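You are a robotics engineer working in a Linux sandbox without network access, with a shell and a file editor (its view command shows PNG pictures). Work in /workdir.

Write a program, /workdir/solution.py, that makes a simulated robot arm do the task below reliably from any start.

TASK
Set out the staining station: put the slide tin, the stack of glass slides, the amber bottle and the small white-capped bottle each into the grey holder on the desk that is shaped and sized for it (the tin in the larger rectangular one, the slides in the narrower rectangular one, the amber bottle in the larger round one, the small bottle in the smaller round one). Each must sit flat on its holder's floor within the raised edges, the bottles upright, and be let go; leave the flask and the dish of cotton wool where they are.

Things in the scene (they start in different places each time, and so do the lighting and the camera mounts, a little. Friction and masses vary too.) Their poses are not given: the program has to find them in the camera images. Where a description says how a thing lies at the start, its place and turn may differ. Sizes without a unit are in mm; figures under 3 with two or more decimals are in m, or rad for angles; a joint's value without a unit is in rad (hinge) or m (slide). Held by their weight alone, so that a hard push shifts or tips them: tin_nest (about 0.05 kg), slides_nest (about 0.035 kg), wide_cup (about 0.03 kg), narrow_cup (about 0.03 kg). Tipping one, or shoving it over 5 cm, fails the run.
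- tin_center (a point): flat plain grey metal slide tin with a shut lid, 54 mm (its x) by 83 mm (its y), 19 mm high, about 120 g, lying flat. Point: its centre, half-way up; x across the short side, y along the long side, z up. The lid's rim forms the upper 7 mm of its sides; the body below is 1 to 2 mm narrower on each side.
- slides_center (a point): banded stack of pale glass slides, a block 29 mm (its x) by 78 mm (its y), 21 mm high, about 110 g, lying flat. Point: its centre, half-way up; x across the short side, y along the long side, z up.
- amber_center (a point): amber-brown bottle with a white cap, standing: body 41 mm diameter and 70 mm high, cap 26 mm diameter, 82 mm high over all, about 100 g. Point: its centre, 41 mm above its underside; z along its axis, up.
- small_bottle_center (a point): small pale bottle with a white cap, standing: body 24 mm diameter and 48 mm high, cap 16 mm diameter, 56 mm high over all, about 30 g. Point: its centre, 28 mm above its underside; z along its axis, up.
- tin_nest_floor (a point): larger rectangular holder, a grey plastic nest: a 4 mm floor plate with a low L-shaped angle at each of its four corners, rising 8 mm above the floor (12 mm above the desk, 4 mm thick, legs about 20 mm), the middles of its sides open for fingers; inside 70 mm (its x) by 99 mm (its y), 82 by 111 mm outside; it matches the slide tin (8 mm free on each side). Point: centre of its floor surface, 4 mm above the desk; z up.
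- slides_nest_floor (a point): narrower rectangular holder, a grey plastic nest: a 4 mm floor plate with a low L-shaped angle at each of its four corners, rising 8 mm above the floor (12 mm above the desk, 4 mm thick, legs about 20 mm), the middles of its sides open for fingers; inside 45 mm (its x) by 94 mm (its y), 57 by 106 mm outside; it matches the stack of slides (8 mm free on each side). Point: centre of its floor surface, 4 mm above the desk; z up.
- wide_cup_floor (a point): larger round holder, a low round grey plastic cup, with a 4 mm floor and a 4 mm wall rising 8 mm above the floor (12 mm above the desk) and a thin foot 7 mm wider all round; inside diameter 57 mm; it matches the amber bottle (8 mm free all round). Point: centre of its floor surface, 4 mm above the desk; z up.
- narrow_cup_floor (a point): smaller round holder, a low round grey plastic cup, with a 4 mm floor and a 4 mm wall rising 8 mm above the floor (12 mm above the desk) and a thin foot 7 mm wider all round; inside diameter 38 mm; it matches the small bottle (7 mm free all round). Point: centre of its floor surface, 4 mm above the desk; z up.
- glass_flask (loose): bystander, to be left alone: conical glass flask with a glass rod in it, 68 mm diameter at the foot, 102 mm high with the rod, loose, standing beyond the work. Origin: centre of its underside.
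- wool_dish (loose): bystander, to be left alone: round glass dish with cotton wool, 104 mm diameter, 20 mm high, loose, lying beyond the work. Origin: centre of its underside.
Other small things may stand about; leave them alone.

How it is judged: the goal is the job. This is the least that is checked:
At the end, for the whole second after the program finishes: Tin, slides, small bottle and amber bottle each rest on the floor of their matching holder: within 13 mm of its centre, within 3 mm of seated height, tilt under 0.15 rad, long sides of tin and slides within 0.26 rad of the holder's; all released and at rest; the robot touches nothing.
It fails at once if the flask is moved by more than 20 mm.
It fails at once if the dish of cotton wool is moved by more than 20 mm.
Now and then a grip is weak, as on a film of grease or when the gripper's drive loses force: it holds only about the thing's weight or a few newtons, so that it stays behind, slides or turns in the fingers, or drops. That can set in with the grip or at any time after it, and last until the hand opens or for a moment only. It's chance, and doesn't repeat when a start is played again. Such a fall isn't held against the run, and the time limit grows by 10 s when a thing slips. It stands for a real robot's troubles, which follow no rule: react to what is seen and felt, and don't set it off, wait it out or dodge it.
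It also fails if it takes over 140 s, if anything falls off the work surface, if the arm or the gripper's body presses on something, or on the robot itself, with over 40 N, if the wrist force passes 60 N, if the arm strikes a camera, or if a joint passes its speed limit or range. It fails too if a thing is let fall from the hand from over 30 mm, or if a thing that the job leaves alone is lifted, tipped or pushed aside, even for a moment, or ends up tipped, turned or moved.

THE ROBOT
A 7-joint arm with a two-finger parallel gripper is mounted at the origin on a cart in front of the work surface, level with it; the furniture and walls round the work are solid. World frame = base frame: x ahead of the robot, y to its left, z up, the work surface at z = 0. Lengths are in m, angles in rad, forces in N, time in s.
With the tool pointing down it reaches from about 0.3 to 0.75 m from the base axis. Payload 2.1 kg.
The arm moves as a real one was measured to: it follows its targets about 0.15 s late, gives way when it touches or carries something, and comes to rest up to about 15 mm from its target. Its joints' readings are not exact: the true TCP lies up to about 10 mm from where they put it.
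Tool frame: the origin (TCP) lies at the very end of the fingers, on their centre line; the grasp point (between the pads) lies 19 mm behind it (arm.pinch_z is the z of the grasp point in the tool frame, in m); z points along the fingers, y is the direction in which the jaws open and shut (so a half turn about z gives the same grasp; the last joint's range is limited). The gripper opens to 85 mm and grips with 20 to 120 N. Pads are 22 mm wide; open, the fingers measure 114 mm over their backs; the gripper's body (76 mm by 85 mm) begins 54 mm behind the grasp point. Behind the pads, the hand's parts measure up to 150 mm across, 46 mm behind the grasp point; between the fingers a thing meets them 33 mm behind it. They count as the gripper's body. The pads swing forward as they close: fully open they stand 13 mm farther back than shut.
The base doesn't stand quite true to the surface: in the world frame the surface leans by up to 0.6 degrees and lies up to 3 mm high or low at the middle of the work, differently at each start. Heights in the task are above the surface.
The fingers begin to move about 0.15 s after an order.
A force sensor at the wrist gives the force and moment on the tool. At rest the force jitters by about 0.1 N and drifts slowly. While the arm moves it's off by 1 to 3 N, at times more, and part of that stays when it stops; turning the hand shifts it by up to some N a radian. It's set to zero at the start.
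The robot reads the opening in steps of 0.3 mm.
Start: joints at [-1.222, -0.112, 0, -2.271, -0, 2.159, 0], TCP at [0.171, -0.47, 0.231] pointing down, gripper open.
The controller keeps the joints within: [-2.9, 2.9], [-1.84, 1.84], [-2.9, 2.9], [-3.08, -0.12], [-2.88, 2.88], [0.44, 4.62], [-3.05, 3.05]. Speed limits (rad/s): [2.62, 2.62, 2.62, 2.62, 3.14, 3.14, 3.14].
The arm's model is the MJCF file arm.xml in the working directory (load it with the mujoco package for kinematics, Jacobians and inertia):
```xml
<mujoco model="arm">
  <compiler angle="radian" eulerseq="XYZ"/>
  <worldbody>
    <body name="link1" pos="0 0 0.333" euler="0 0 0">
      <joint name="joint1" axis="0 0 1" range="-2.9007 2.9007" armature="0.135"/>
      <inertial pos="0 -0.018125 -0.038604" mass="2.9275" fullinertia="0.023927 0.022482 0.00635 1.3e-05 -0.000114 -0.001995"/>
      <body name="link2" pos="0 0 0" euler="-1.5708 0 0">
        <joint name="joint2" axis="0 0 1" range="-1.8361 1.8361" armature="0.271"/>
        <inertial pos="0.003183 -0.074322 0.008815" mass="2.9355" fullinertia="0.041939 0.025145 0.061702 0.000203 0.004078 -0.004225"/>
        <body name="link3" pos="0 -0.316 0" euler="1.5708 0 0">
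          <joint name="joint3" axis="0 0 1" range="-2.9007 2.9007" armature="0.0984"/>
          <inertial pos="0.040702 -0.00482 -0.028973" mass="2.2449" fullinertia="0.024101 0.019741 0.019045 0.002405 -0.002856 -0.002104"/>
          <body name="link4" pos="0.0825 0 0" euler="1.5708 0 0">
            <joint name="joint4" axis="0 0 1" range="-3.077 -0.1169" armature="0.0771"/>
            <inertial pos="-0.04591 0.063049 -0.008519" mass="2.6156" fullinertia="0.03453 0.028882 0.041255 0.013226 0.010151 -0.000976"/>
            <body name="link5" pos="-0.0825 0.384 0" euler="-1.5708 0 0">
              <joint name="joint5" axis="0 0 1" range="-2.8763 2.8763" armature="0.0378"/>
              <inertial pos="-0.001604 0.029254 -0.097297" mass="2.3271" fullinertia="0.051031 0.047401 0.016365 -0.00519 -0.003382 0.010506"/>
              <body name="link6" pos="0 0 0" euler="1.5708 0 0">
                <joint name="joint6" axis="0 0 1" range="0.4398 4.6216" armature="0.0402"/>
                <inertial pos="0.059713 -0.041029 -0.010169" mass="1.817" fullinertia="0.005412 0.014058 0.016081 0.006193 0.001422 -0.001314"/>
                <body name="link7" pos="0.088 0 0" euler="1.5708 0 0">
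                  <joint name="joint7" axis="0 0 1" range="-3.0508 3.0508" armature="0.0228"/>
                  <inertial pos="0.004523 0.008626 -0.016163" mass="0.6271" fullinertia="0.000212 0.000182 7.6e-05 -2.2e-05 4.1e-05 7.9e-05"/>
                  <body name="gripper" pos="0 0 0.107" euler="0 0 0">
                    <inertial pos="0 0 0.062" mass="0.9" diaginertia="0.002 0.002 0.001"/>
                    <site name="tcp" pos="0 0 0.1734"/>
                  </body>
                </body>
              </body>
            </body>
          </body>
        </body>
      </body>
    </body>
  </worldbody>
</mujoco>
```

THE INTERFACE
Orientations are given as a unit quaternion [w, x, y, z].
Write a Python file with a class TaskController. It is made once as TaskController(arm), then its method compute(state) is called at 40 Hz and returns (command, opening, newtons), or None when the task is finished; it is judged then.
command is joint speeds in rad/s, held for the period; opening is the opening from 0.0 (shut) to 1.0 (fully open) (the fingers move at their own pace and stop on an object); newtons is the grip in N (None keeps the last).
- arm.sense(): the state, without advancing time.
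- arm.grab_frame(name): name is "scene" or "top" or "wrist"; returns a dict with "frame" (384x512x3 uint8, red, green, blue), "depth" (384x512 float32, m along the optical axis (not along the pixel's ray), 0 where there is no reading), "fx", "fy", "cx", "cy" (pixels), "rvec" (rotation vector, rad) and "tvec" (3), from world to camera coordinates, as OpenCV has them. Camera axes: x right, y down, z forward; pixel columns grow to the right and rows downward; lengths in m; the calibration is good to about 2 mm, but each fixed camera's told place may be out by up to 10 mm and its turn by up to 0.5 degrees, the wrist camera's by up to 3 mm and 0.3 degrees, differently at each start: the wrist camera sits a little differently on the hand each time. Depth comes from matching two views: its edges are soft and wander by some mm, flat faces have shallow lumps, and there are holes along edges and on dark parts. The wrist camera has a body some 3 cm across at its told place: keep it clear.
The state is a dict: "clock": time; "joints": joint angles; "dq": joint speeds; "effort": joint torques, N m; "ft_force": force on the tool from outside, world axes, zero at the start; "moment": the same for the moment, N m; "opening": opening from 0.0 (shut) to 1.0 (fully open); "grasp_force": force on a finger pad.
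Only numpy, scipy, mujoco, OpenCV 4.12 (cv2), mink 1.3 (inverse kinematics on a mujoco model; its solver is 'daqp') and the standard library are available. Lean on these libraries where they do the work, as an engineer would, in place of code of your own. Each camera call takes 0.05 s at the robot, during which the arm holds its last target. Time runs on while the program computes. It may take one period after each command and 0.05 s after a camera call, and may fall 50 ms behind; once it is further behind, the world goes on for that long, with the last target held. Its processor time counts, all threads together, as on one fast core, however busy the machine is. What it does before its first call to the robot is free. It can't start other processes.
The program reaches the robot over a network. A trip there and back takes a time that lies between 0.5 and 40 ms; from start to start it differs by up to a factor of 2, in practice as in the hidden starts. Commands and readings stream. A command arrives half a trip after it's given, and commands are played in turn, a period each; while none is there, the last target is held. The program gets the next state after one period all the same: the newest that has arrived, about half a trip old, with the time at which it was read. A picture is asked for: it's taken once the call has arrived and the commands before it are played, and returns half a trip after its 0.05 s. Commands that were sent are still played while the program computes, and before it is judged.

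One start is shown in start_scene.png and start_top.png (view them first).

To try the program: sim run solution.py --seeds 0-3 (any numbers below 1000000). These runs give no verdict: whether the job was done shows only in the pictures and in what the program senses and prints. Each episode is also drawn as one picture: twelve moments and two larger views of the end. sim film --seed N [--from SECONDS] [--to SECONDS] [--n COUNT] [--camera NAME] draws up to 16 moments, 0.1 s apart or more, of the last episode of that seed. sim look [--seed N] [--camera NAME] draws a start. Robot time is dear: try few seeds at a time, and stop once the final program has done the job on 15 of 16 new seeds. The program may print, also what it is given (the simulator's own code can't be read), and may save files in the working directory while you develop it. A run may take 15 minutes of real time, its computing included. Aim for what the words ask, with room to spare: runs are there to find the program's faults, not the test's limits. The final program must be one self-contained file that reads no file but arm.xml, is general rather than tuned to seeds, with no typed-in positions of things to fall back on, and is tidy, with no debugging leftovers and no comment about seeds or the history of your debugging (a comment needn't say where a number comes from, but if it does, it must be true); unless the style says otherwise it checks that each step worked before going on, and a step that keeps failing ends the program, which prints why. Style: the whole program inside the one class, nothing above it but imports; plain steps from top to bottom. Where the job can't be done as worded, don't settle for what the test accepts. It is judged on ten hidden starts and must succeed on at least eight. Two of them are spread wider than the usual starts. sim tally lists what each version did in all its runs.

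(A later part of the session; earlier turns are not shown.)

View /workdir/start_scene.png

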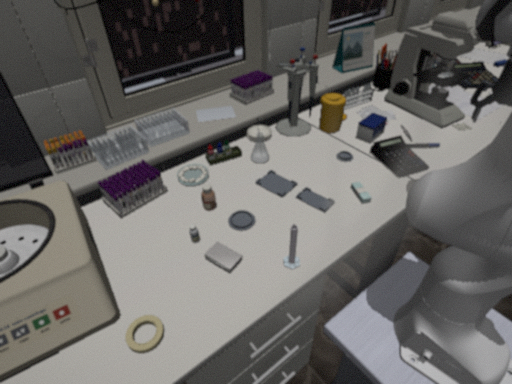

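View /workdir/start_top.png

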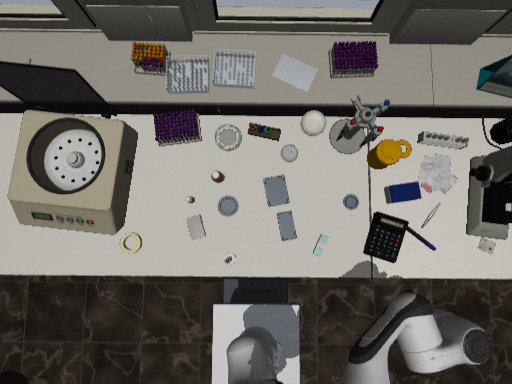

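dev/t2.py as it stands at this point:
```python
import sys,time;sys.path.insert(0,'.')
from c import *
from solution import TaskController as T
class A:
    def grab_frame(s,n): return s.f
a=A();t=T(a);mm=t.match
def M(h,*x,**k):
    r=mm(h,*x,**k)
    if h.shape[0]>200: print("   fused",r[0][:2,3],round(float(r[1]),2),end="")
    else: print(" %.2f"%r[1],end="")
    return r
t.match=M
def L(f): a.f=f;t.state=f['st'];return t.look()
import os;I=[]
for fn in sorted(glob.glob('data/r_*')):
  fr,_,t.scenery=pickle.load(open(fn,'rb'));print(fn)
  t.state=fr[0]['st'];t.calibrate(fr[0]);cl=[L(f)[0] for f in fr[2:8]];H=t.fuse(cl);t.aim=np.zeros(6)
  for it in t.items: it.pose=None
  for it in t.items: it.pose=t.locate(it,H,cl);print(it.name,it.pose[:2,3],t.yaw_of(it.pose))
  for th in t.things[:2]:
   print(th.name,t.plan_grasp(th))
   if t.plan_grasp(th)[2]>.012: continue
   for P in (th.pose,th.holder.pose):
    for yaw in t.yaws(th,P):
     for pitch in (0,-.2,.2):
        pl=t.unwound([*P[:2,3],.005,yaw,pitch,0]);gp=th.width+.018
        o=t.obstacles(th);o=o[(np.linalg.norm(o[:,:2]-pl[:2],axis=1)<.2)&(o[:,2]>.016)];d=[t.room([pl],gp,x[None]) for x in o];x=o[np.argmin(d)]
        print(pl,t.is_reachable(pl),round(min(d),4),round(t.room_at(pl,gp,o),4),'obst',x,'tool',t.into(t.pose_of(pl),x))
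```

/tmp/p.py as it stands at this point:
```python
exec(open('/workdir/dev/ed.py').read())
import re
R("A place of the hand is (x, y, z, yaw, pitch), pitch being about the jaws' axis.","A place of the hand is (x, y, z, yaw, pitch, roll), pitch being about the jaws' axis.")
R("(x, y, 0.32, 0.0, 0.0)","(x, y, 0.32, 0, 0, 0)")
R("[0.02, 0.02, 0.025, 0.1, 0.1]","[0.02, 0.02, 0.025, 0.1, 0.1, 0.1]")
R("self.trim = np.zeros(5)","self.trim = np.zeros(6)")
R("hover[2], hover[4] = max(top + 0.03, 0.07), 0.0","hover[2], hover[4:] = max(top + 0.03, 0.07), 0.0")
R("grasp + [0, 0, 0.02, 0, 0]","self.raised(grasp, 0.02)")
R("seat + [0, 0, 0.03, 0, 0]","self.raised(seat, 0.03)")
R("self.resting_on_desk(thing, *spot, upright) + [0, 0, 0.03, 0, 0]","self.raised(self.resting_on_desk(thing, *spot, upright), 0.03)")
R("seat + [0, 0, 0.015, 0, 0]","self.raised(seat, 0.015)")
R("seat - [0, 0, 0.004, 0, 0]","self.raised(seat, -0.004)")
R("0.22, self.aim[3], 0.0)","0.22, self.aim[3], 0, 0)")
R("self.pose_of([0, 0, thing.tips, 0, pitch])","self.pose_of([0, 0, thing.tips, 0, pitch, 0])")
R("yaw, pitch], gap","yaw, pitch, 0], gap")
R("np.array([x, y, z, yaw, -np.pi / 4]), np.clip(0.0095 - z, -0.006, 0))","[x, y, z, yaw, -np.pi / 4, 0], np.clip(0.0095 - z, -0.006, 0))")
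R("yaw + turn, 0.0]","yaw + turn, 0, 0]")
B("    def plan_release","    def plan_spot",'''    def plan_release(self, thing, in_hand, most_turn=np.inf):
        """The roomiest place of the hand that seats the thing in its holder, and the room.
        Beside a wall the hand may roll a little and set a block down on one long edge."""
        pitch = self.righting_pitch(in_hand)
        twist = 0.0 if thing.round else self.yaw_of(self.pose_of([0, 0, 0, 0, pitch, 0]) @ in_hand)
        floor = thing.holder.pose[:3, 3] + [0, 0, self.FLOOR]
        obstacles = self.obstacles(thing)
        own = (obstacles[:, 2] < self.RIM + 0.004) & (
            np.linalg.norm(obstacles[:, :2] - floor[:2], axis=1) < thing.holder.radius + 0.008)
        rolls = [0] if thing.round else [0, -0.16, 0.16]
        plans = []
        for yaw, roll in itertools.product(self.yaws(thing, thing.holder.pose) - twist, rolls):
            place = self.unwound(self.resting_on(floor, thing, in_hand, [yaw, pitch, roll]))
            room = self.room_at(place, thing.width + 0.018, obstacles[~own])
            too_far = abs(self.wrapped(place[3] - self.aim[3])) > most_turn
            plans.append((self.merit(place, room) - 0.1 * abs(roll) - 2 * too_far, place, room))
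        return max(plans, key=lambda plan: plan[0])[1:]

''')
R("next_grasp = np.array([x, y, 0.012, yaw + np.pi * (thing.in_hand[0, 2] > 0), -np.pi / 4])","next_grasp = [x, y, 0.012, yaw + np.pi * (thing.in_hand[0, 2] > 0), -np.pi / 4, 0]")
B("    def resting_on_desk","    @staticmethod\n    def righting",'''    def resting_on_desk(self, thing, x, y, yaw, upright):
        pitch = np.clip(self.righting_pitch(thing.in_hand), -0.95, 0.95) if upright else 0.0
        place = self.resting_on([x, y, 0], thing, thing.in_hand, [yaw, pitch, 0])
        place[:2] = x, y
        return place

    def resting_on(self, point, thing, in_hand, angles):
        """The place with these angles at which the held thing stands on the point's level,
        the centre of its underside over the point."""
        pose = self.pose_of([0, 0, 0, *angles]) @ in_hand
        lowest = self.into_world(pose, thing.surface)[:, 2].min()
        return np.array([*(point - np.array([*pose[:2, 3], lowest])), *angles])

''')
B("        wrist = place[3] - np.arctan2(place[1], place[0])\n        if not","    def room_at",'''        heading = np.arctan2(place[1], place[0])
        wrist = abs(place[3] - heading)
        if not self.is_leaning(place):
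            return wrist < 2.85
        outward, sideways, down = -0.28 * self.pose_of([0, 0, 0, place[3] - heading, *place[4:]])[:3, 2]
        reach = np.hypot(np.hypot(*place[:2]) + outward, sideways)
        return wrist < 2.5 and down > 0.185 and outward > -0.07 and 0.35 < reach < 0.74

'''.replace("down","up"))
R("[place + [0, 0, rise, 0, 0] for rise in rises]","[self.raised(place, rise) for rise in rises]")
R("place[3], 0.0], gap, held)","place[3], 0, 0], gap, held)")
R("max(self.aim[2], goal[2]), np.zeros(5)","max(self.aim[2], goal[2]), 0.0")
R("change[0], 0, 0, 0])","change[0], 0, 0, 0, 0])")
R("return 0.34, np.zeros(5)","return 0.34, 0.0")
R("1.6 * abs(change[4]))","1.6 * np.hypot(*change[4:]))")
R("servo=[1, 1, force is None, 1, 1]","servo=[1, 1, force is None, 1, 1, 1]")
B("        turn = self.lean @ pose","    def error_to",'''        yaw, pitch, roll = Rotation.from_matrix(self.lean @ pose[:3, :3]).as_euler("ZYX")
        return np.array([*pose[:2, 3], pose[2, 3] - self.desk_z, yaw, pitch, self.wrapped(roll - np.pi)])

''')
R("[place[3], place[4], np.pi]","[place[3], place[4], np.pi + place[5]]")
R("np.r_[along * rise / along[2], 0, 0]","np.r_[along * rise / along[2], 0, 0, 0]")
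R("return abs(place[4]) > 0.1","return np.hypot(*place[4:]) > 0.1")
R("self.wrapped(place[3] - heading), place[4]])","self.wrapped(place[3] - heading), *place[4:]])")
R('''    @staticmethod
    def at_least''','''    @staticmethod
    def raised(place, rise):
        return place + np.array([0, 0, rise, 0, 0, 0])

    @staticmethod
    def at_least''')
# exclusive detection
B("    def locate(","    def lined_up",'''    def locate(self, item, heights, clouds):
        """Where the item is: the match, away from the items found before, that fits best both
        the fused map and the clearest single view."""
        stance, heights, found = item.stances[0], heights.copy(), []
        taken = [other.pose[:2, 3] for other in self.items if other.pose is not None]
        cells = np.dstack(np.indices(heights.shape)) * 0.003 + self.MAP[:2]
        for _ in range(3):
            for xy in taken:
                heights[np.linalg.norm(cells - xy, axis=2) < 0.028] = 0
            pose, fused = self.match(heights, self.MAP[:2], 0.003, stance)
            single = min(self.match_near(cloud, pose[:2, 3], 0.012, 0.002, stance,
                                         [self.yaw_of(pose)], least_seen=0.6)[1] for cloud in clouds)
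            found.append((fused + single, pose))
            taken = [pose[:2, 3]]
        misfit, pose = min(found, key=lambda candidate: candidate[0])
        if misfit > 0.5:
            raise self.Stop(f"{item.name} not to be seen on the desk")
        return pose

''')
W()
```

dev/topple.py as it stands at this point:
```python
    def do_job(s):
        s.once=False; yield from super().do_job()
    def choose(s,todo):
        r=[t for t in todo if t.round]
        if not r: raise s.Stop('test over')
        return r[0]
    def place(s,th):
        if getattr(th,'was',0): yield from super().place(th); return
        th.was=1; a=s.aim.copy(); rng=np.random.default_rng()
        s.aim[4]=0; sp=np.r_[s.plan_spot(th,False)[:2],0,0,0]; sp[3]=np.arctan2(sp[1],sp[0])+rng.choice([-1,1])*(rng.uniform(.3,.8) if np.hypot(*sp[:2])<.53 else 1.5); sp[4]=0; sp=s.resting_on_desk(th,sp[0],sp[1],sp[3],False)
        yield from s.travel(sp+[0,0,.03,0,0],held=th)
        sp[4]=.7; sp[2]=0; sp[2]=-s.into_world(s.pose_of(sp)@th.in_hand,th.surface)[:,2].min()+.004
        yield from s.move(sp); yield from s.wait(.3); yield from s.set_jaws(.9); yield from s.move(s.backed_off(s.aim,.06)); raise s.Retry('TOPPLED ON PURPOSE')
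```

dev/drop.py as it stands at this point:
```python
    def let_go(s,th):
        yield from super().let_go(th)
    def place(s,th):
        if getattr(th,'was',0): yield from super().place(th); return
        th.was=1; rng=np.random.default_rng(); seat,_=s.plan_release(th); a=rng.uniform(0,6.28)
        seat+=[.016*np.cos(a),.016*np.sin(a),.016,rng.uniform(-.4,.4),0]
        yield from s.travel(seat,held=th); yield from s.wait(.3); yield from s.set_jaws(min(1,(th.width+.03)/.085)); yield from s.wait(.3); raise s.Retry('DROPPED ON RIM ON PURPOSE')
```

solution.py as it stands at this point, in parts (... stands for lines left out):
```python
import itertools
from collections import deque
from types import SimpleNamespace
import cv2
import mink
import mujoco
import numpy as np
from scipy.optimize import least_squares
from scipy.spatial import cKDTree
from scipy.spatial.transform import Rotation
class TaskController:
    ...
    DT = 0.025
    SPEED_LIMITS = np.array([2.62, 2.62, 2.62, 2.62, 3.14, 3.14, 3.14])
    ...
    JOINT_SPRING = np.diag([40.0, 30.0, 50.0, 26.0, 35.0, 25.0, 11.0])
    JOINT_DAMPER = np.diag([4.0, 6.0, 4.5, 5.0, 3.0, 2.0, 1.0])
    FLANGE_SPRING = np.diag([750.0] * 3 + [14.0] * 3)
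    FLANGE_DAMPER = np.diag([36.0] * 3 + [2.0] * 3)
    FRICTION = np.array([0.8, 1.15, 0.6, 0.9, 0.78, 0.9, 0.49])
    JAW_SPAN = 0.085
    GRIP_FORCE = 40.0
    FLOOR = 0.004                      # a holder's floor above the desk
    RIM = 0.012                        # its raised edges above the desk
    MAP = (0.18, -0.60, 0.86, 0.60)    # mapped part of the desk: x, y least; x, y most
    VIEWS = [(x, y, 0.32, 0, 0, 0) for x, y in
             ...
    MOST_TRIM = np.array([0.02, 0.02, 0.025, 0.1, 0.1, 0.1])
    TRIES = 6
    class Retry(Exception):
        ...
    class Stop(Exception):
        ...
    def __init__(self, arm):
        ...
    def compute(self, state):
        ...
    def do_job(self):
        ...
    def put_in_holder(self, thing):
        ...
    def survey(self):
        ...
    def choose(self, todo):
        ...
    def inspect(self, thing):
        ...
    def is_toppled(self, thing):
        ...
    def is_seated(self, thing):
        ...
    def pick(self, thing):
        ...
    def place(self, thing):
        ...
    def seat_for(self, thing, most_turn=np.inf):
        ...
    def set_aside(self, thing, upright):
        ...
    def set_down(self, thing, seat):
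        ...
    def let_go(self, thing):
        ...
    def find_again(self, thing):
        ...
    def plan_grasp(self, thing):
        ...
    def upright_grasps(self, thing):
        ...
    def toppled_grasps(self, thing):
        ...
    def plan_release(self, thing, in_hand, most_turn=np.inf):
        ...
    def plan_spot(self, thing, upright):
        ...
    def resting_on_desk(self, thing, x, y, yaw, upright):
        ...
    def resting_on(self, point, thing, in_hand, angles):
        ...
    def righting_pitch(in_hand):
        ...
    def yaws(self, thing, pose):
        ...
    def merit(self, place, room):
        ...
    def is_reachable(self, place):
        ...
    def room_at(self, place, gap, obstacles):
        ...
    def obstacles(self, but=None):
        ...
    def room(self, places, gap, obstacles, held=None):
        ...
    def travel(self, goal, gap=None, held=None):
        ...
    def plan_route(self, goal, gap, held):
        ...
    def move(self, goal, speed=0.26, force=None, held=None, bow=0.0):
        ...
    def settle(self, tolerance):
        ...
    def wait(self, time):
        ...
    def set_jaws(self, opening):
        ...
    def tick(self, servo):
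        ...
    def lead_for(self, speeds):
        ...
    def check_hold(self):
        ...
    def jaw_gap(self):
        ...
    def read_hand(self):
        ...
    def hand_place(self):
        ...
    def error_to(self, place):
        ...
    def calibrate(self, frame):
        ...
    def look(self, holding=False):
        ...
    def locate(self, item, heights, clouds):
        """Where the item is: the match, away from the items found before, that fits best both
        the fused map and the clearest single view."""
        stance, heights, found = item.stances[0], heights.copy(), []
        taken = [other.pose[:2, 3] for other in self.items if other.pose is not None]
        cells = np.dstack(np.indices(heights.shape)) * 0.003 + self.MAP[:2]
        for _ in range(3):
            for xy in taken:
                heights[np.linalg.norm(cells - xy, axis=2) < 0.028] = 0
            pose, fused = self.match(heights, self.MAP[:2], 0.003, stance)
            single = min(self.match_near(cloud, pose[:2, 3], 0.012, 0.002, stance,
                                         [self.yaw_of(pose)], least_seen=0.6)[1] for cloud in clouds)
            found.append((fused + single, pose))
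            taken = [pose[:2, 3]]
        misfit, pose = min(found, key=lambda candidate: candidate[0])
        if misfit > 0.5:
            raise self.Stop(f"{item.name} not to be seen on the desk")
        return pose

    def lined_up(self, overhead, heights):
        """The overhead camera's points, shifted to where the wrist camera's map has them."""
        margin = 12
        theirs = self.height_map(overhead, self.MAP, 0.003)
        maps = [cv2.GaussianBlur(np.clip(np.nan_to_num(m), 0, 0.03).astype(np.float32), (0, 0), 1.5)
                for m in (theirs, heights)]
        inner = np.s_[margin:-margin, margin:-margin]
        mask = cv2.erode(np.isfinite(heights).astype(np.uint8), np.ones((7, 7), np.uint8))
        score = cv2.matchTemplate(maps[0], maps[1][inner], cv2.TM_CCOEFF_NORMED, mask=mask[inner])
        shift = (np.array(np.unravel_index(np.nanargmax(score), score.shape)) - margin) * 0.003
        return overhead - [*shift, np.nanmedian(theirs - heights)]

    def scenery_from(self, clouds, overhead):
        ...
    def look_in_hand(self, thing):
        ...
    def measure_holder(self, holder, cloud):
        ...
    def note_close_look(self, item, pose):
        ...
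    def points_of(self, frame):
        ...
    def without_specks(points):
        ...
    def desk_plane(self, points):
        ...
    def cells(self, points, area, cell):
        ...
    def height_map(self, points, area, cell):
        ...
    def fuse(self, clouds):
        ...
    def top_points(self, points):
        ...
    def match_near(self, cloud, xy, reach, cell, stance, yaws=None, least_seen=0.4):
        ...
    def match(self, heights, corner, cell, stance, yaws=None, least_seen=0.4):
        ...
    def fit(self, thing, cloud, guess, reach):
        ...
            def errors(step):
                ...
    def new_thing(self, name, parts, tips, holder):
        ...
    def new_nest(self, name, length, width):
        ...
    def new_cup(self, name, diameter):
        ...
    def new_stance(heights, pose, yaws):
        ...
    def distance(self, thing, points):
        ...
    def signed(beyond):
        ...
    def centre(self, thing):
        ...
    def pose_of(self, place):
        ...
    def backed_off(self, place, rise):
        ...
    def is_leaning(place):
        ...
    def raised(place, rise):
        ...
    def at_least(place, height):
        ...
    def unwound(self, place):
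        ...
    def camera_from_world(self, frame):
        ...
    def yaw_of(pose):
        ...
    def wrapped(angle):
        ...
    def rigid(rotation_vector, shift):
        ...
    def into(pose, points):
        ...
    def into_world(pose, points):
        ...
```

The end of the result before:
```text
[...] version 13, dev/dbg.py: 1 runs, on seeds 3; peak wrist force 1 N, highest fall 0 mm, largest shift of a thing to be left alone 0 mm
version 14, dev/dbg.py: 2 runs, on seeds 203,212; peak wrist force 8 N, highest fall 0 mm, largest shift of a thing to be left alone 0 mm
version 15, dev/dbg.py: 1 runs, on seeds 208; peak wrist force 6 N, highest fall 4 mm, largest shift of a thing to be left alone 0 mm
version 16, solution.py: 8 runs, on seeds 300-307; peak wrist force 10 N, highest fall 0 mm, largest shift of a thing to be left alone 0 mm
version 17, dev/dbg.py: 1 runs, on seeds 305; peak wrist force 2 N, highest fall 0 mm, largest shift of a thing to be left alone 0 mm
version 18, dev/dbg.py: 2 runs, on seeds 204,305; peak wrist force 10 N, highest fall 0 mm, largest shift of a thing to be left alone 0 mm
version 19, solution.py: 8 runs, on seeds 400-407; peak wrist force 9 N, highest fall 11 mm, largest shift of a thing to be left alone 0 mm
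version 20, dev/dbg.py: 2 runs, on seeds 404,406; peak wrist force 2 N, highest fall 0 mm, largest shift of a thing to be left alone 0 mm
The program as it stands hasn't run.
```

```bash
cd /workdir && python - <<'E'
exec(open('/workdir/dev/ed.py').read())
B('        stance, heights, found = item.stances[0], heights.copy(), []','        misfit, pose = min(found','''        stance, found = item.stances[0], []
        for other in self.items:
            if other.pose is not None:
                heights = self.flattened(heights, other.stances[0], other.pose)
        for _ in range(3):
            pose, fused = self.match(heights, self.MAP[:2], 0.003, stance)
            single = min(self.match_near(cloud, pose[:2, 3], 0.012, 0.002, stance,
                                         [self.yaw_of(pose)], least_seen=0.6)[1] for cloud in clouds)
            found.append((fused + single, pose))
            heights = self.flattened(heights, stance, pose)
''')
R('''    def lined_up(self''','''    def flattened(self, heights, stance, pose):
        """The map with bare desk in place of what lies at the pose."""
        flat = (np.argwhere(stance.window > 0) - len(stance.window) // 2) * 0.001
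        _, index, _ = self.cells(self.into_world(pose, np.pad(flat, [(0, 0), (0, 1)])), self.MAP, 0.003)
        heights = heights.copy()
        heights.flat[index] = 0
        return heights

    def lined_up(self''')
W()
E
sed -i 's/\[:2\],0,0,0\]/[:2],0,0,0,0]/; s/sp+\[0,0,.03,0,0\]/sp+[0,0,.03,0,0,0]/' dev/topple.py
sed -i 's/s.plan_release(th)/s.plan_release(th,th.in_hand)/; s/rng.uniform(-.4,.4),0\]/rng.uniform(-.4,.4),0,0]/' dev/drop.py
python dev/t2.py 2>&1 | cut -c1-260 | head -60; awk 'length>110' solution.py
```

```text
data/r_85291085.pkl
   fused [ 0.504 -0.009] 0.03 0.02 0.02 0.02 0.02 0.03 0.03   fused [ 0.336 -0.489] 0.29 0.28 inf inf inf inf inf   fused [ 0.804 -0.321] 0.38 inf inf inf inf inf 0.35tin [ 0.504 -0.009] 1.0471975511965976
   fused [0.543 0.201] 0.07 inf 0.04 0.05 0.05 0.05 inf   fused [ 0.804 -0.315] 0.26 inf inf inf inf inf 0.28   fused [0.813 0.12 ] 0.28 inf inf inf 0.29 0.26 infslides [0.543 0.201] 0.0
   fused [0.642 0.033] 0.09 1.00 0.04 inf 0.03 0.01 0.02   fused [0.813 0.   ] 0.25 inf inf inf inf 0.23 inf   fused [ 0.804 -0.03 ] 0.27 inf inf inf inf 0.36 infsmall bottle [0.642 0.033] 0.0
   fused [0.405 0.309] 0.05 inf inf 0.01 0.18 inf inf   fused [ 0.564 -0.519] 0.17 0.19 inf inf inf inf inf   fused [ 0.762 -0.156] 0.23 inf inf inf inf 0.16 0.19amber bottle [0.405 0.309] 0.0
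   fused [0.54  0.108] 0.08 inf 0.09 0.10 0.12 0.12 inf   fused [ 0.372 -0.303] 0.43 0.46 inf inf inf inf inf   fused [ 0.525 -0.213] 0.66 0.79 0.71 inf inf 0.80 0.81tin nest [0.54  0.108] 0.0
   fused [ 0.372 -0.315] 0.09 0.18 inf inf inf inf inf   fused [ 0.492 -0.201] 0.65 0.78 0.75 inf inf 0.80 0.77   fused [ 0.639 -0.339] 0.69 0.78 inf inf inf inf 0.78slides nest [ 0.372 -0.315] 0.2617993877991494
   fused [ 0.612 -0.354] 0.06 0.07 inf inf inf inf 0.08   fused [ 0.495 -0.219] 0.53 0.66 0.58 inf inf 0.68 0.64   fused [ 0.522 -0.207] 0.73 0.68 0.65 inf inf 0.69 0.63narrow cup [ 0.612 -0.354] 0.0
   fused [ 0.51  -0.213] 0.06 0.05 0.08 inf inf 0.06 0.05   fused [ 0.294 -0.336] 0.94 0.88 inf inf inf inf inf   fused [ 0.678 -0.309] 0.96 0.98 inf inf inf 0.96 0.95wide cup [ 0.51  -0.213] 0.0
tin (array([ 0.504 , -0.009 ,  0.001 ,  1.0472,  0.    ,  0.    ]), np.float64(0.082), np.float64(0.02840000000000014))
slides (array([0.543, 0.201, 0.003, 0.   , 0.   , 0.   ]), np.float64(0.0432), np.float64(0.02655484889808275))
data/r_85299245.pkl
   fused [ 0.51  -0.174] 0.02 0.02 0.02 inf inf 0.01 0.02   fused [ 0.33  -0.486] 0.28 0.28 inf inf inf inf inf   fused [ 0.804 -0.336] 0.32 inf inf inf inf inf 0.31tin [ 0.51  -0.174] 0.2617993877991494
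   fused [ 0.504 -0.03 ] 0.08 0.03 0.03 0.03 0.02 0.02 0.03   fused [0.705 0.207] 0.27 inf inf 0.28 0.25 0.27 inf   fused [0.651 0.171] 0.26 inf inf 0.32 0.34 0.31 infslides [ 0.504 -0.03 ] 0.5235987755982988
   fused [ 0.615 -0.264] 0.08 0.06 inf inf inf 0.04 0.04   fused [0.807 0.   ] 0.22 inf inf inf inf 0.21 inf   fused [ 0.798 -0.03 ] 0.29 inf inf inf inf 0.35 infsmall bottle [ 0.615 -0.264] 0.0
   fused [0.396 0.333] 0.04 inf inf 0.01 0.37 inf inf   fused [ 0.558 -0.516] 0.18 0.19 inf inf inf inf inf   fused [ 0.444 -0.504] 0.29 0.28 inf inf inf inf infamber bottle [0.396 0.333] 0.0
   fused [ 0.384 -0.234] 0.07 0.04 0.06 inf inf inf inf   fused [0.534 0.393] 0.46 inf inf 0.60 0.53 inf inf   fused [0.717 0.09 ] 0.62 inf 0.78 inf 0.80 0.79 0.75tin nest [ 0.384 -0.234] 0.0
   fused [0.534 0.405] 0.07 inf inf 0.67 0.14 inf inf   fused [0.687 0.081] 0.63 inf 0.78 0.70 0.79 0.84 0.77   fused [0.537 0.081] 0.64 0.80 0.81 0.77 0.79 0.77 0.85slides nest [0.534 0.405] 0.0
   fused [0.558 0.102] 0.11 0.10 0.08 0.08 0.07 0.05 0.53   fused [0.69  0.084] 0.51 inf 0.49 0.51 0.50 0.66 0.62   fused [0.726 0.081] 0.69 inf 0.63 0.57 0.61 0.70 0.64narrow cup [0.558 0.102] 0.0
   fused [0.708 0.081] 0.1 inf 0.12 0.10 0.06 0.08 0.07   fused [0.444 0.375] 0.94 inf inf 0.98 0.98 inf inf   fused [ 0.447 -0.387] 0.94 0.97 inf inf inf inf 0.94wide cup [0.708 0.081] 0.0
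tin (array([ 0.51  , -0.174 ,  0.001 ,  0.2618,  0.    ,  0.    ]), np.float64(0.082), np.float64(0.0506177964352092))
slides (array([ 0.504 , -0.03  ,  0.003 ,  0.5236,  0.    ,  0.    ]), np.float64(0.0552), np.float64(0.009924353064724556))
[ 0.504  -0.03    0.005   0.5236  0.      0.    ] True 0.0615 0.0615 obst [ 0.5301 -0.1407  0.019 ] tool [-0.0328  0.1089 -0.014 ]
[ 0.504  -0.03    0.005   0.5236 -0.2     0.    ] True 0.0576 0.0576 obst [ 0.5223 -0.1427  0.019 ] tool [-0.0369  0.1068 -0.0218]
[ 0.504  -0.03    0.005   0.5236  0.2     0.    ] True 0.065 0.065 obst [ 0.5378 -0.1386  0.019 ] tool [-0.0273  0.1109 -0.0087]
[ 0.504 -0.03   0.005 -2.618  0.     0.   ] True 0.0615 0.0615 obst [ 0.5301 -0.1407  0.019 ] tool [ 0.0328 -0.1089 -0.014 ]
[ 0.504 -0.03   0.005 -2.618 -0.2    0.   ] False 0.065 -0.1 obst [ 0.5378 -0.1386  0.019 ] tool [ 0.0273 -0.1109 -0.0087]
[ 0.504 -0.03   0.005 -2.618  0.2    0.   ] False 0.0576 -0.1 obst [ 0.5223 -0.1427  0.019 ] tool [ 0.0369 -0.1068 -0.0218]
[0.534 0.405 0.005 0.    0.    0.   ] True -0.001 -0.001 obst [0.536  0.472  0.0879] tool [ 0.002  -0.067  -0.0829]
[ 0.534  0.405  0.005  0.    -0.2    0.   ] True -0.001 -0.001 obst [0.536  0.472  0.0879] tool [ 0.0184 -0.067  -0.0809]
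[0.534 0.405 0.005 0.    0.2   0.   ] True -0.005 -0.005 obst [0.56   0.468  0.1213] tool [ 0.0024 -0.063  -0.1192]
[0.534  0.405  0.005  3.1416 0.     0.    ] True -0.001 -0.001 obst [0.536  0.472  0.0879] tool [-0.002   0.067  -0.0829]
[ 0.534   0.405   0.005   3.1416 -0.2     0.    ] True -0.005 -0.005 obst [0.56   0.468  0.1213] tool [-0.0024  0.063  -0.1192]
[0.534  0.405  0.005  3.1416 0.2    0.    ] True -0.001 -0.001 obst [0.536  0.472  0.0879] tool [-0.0184  0.067  -0.0809]
```

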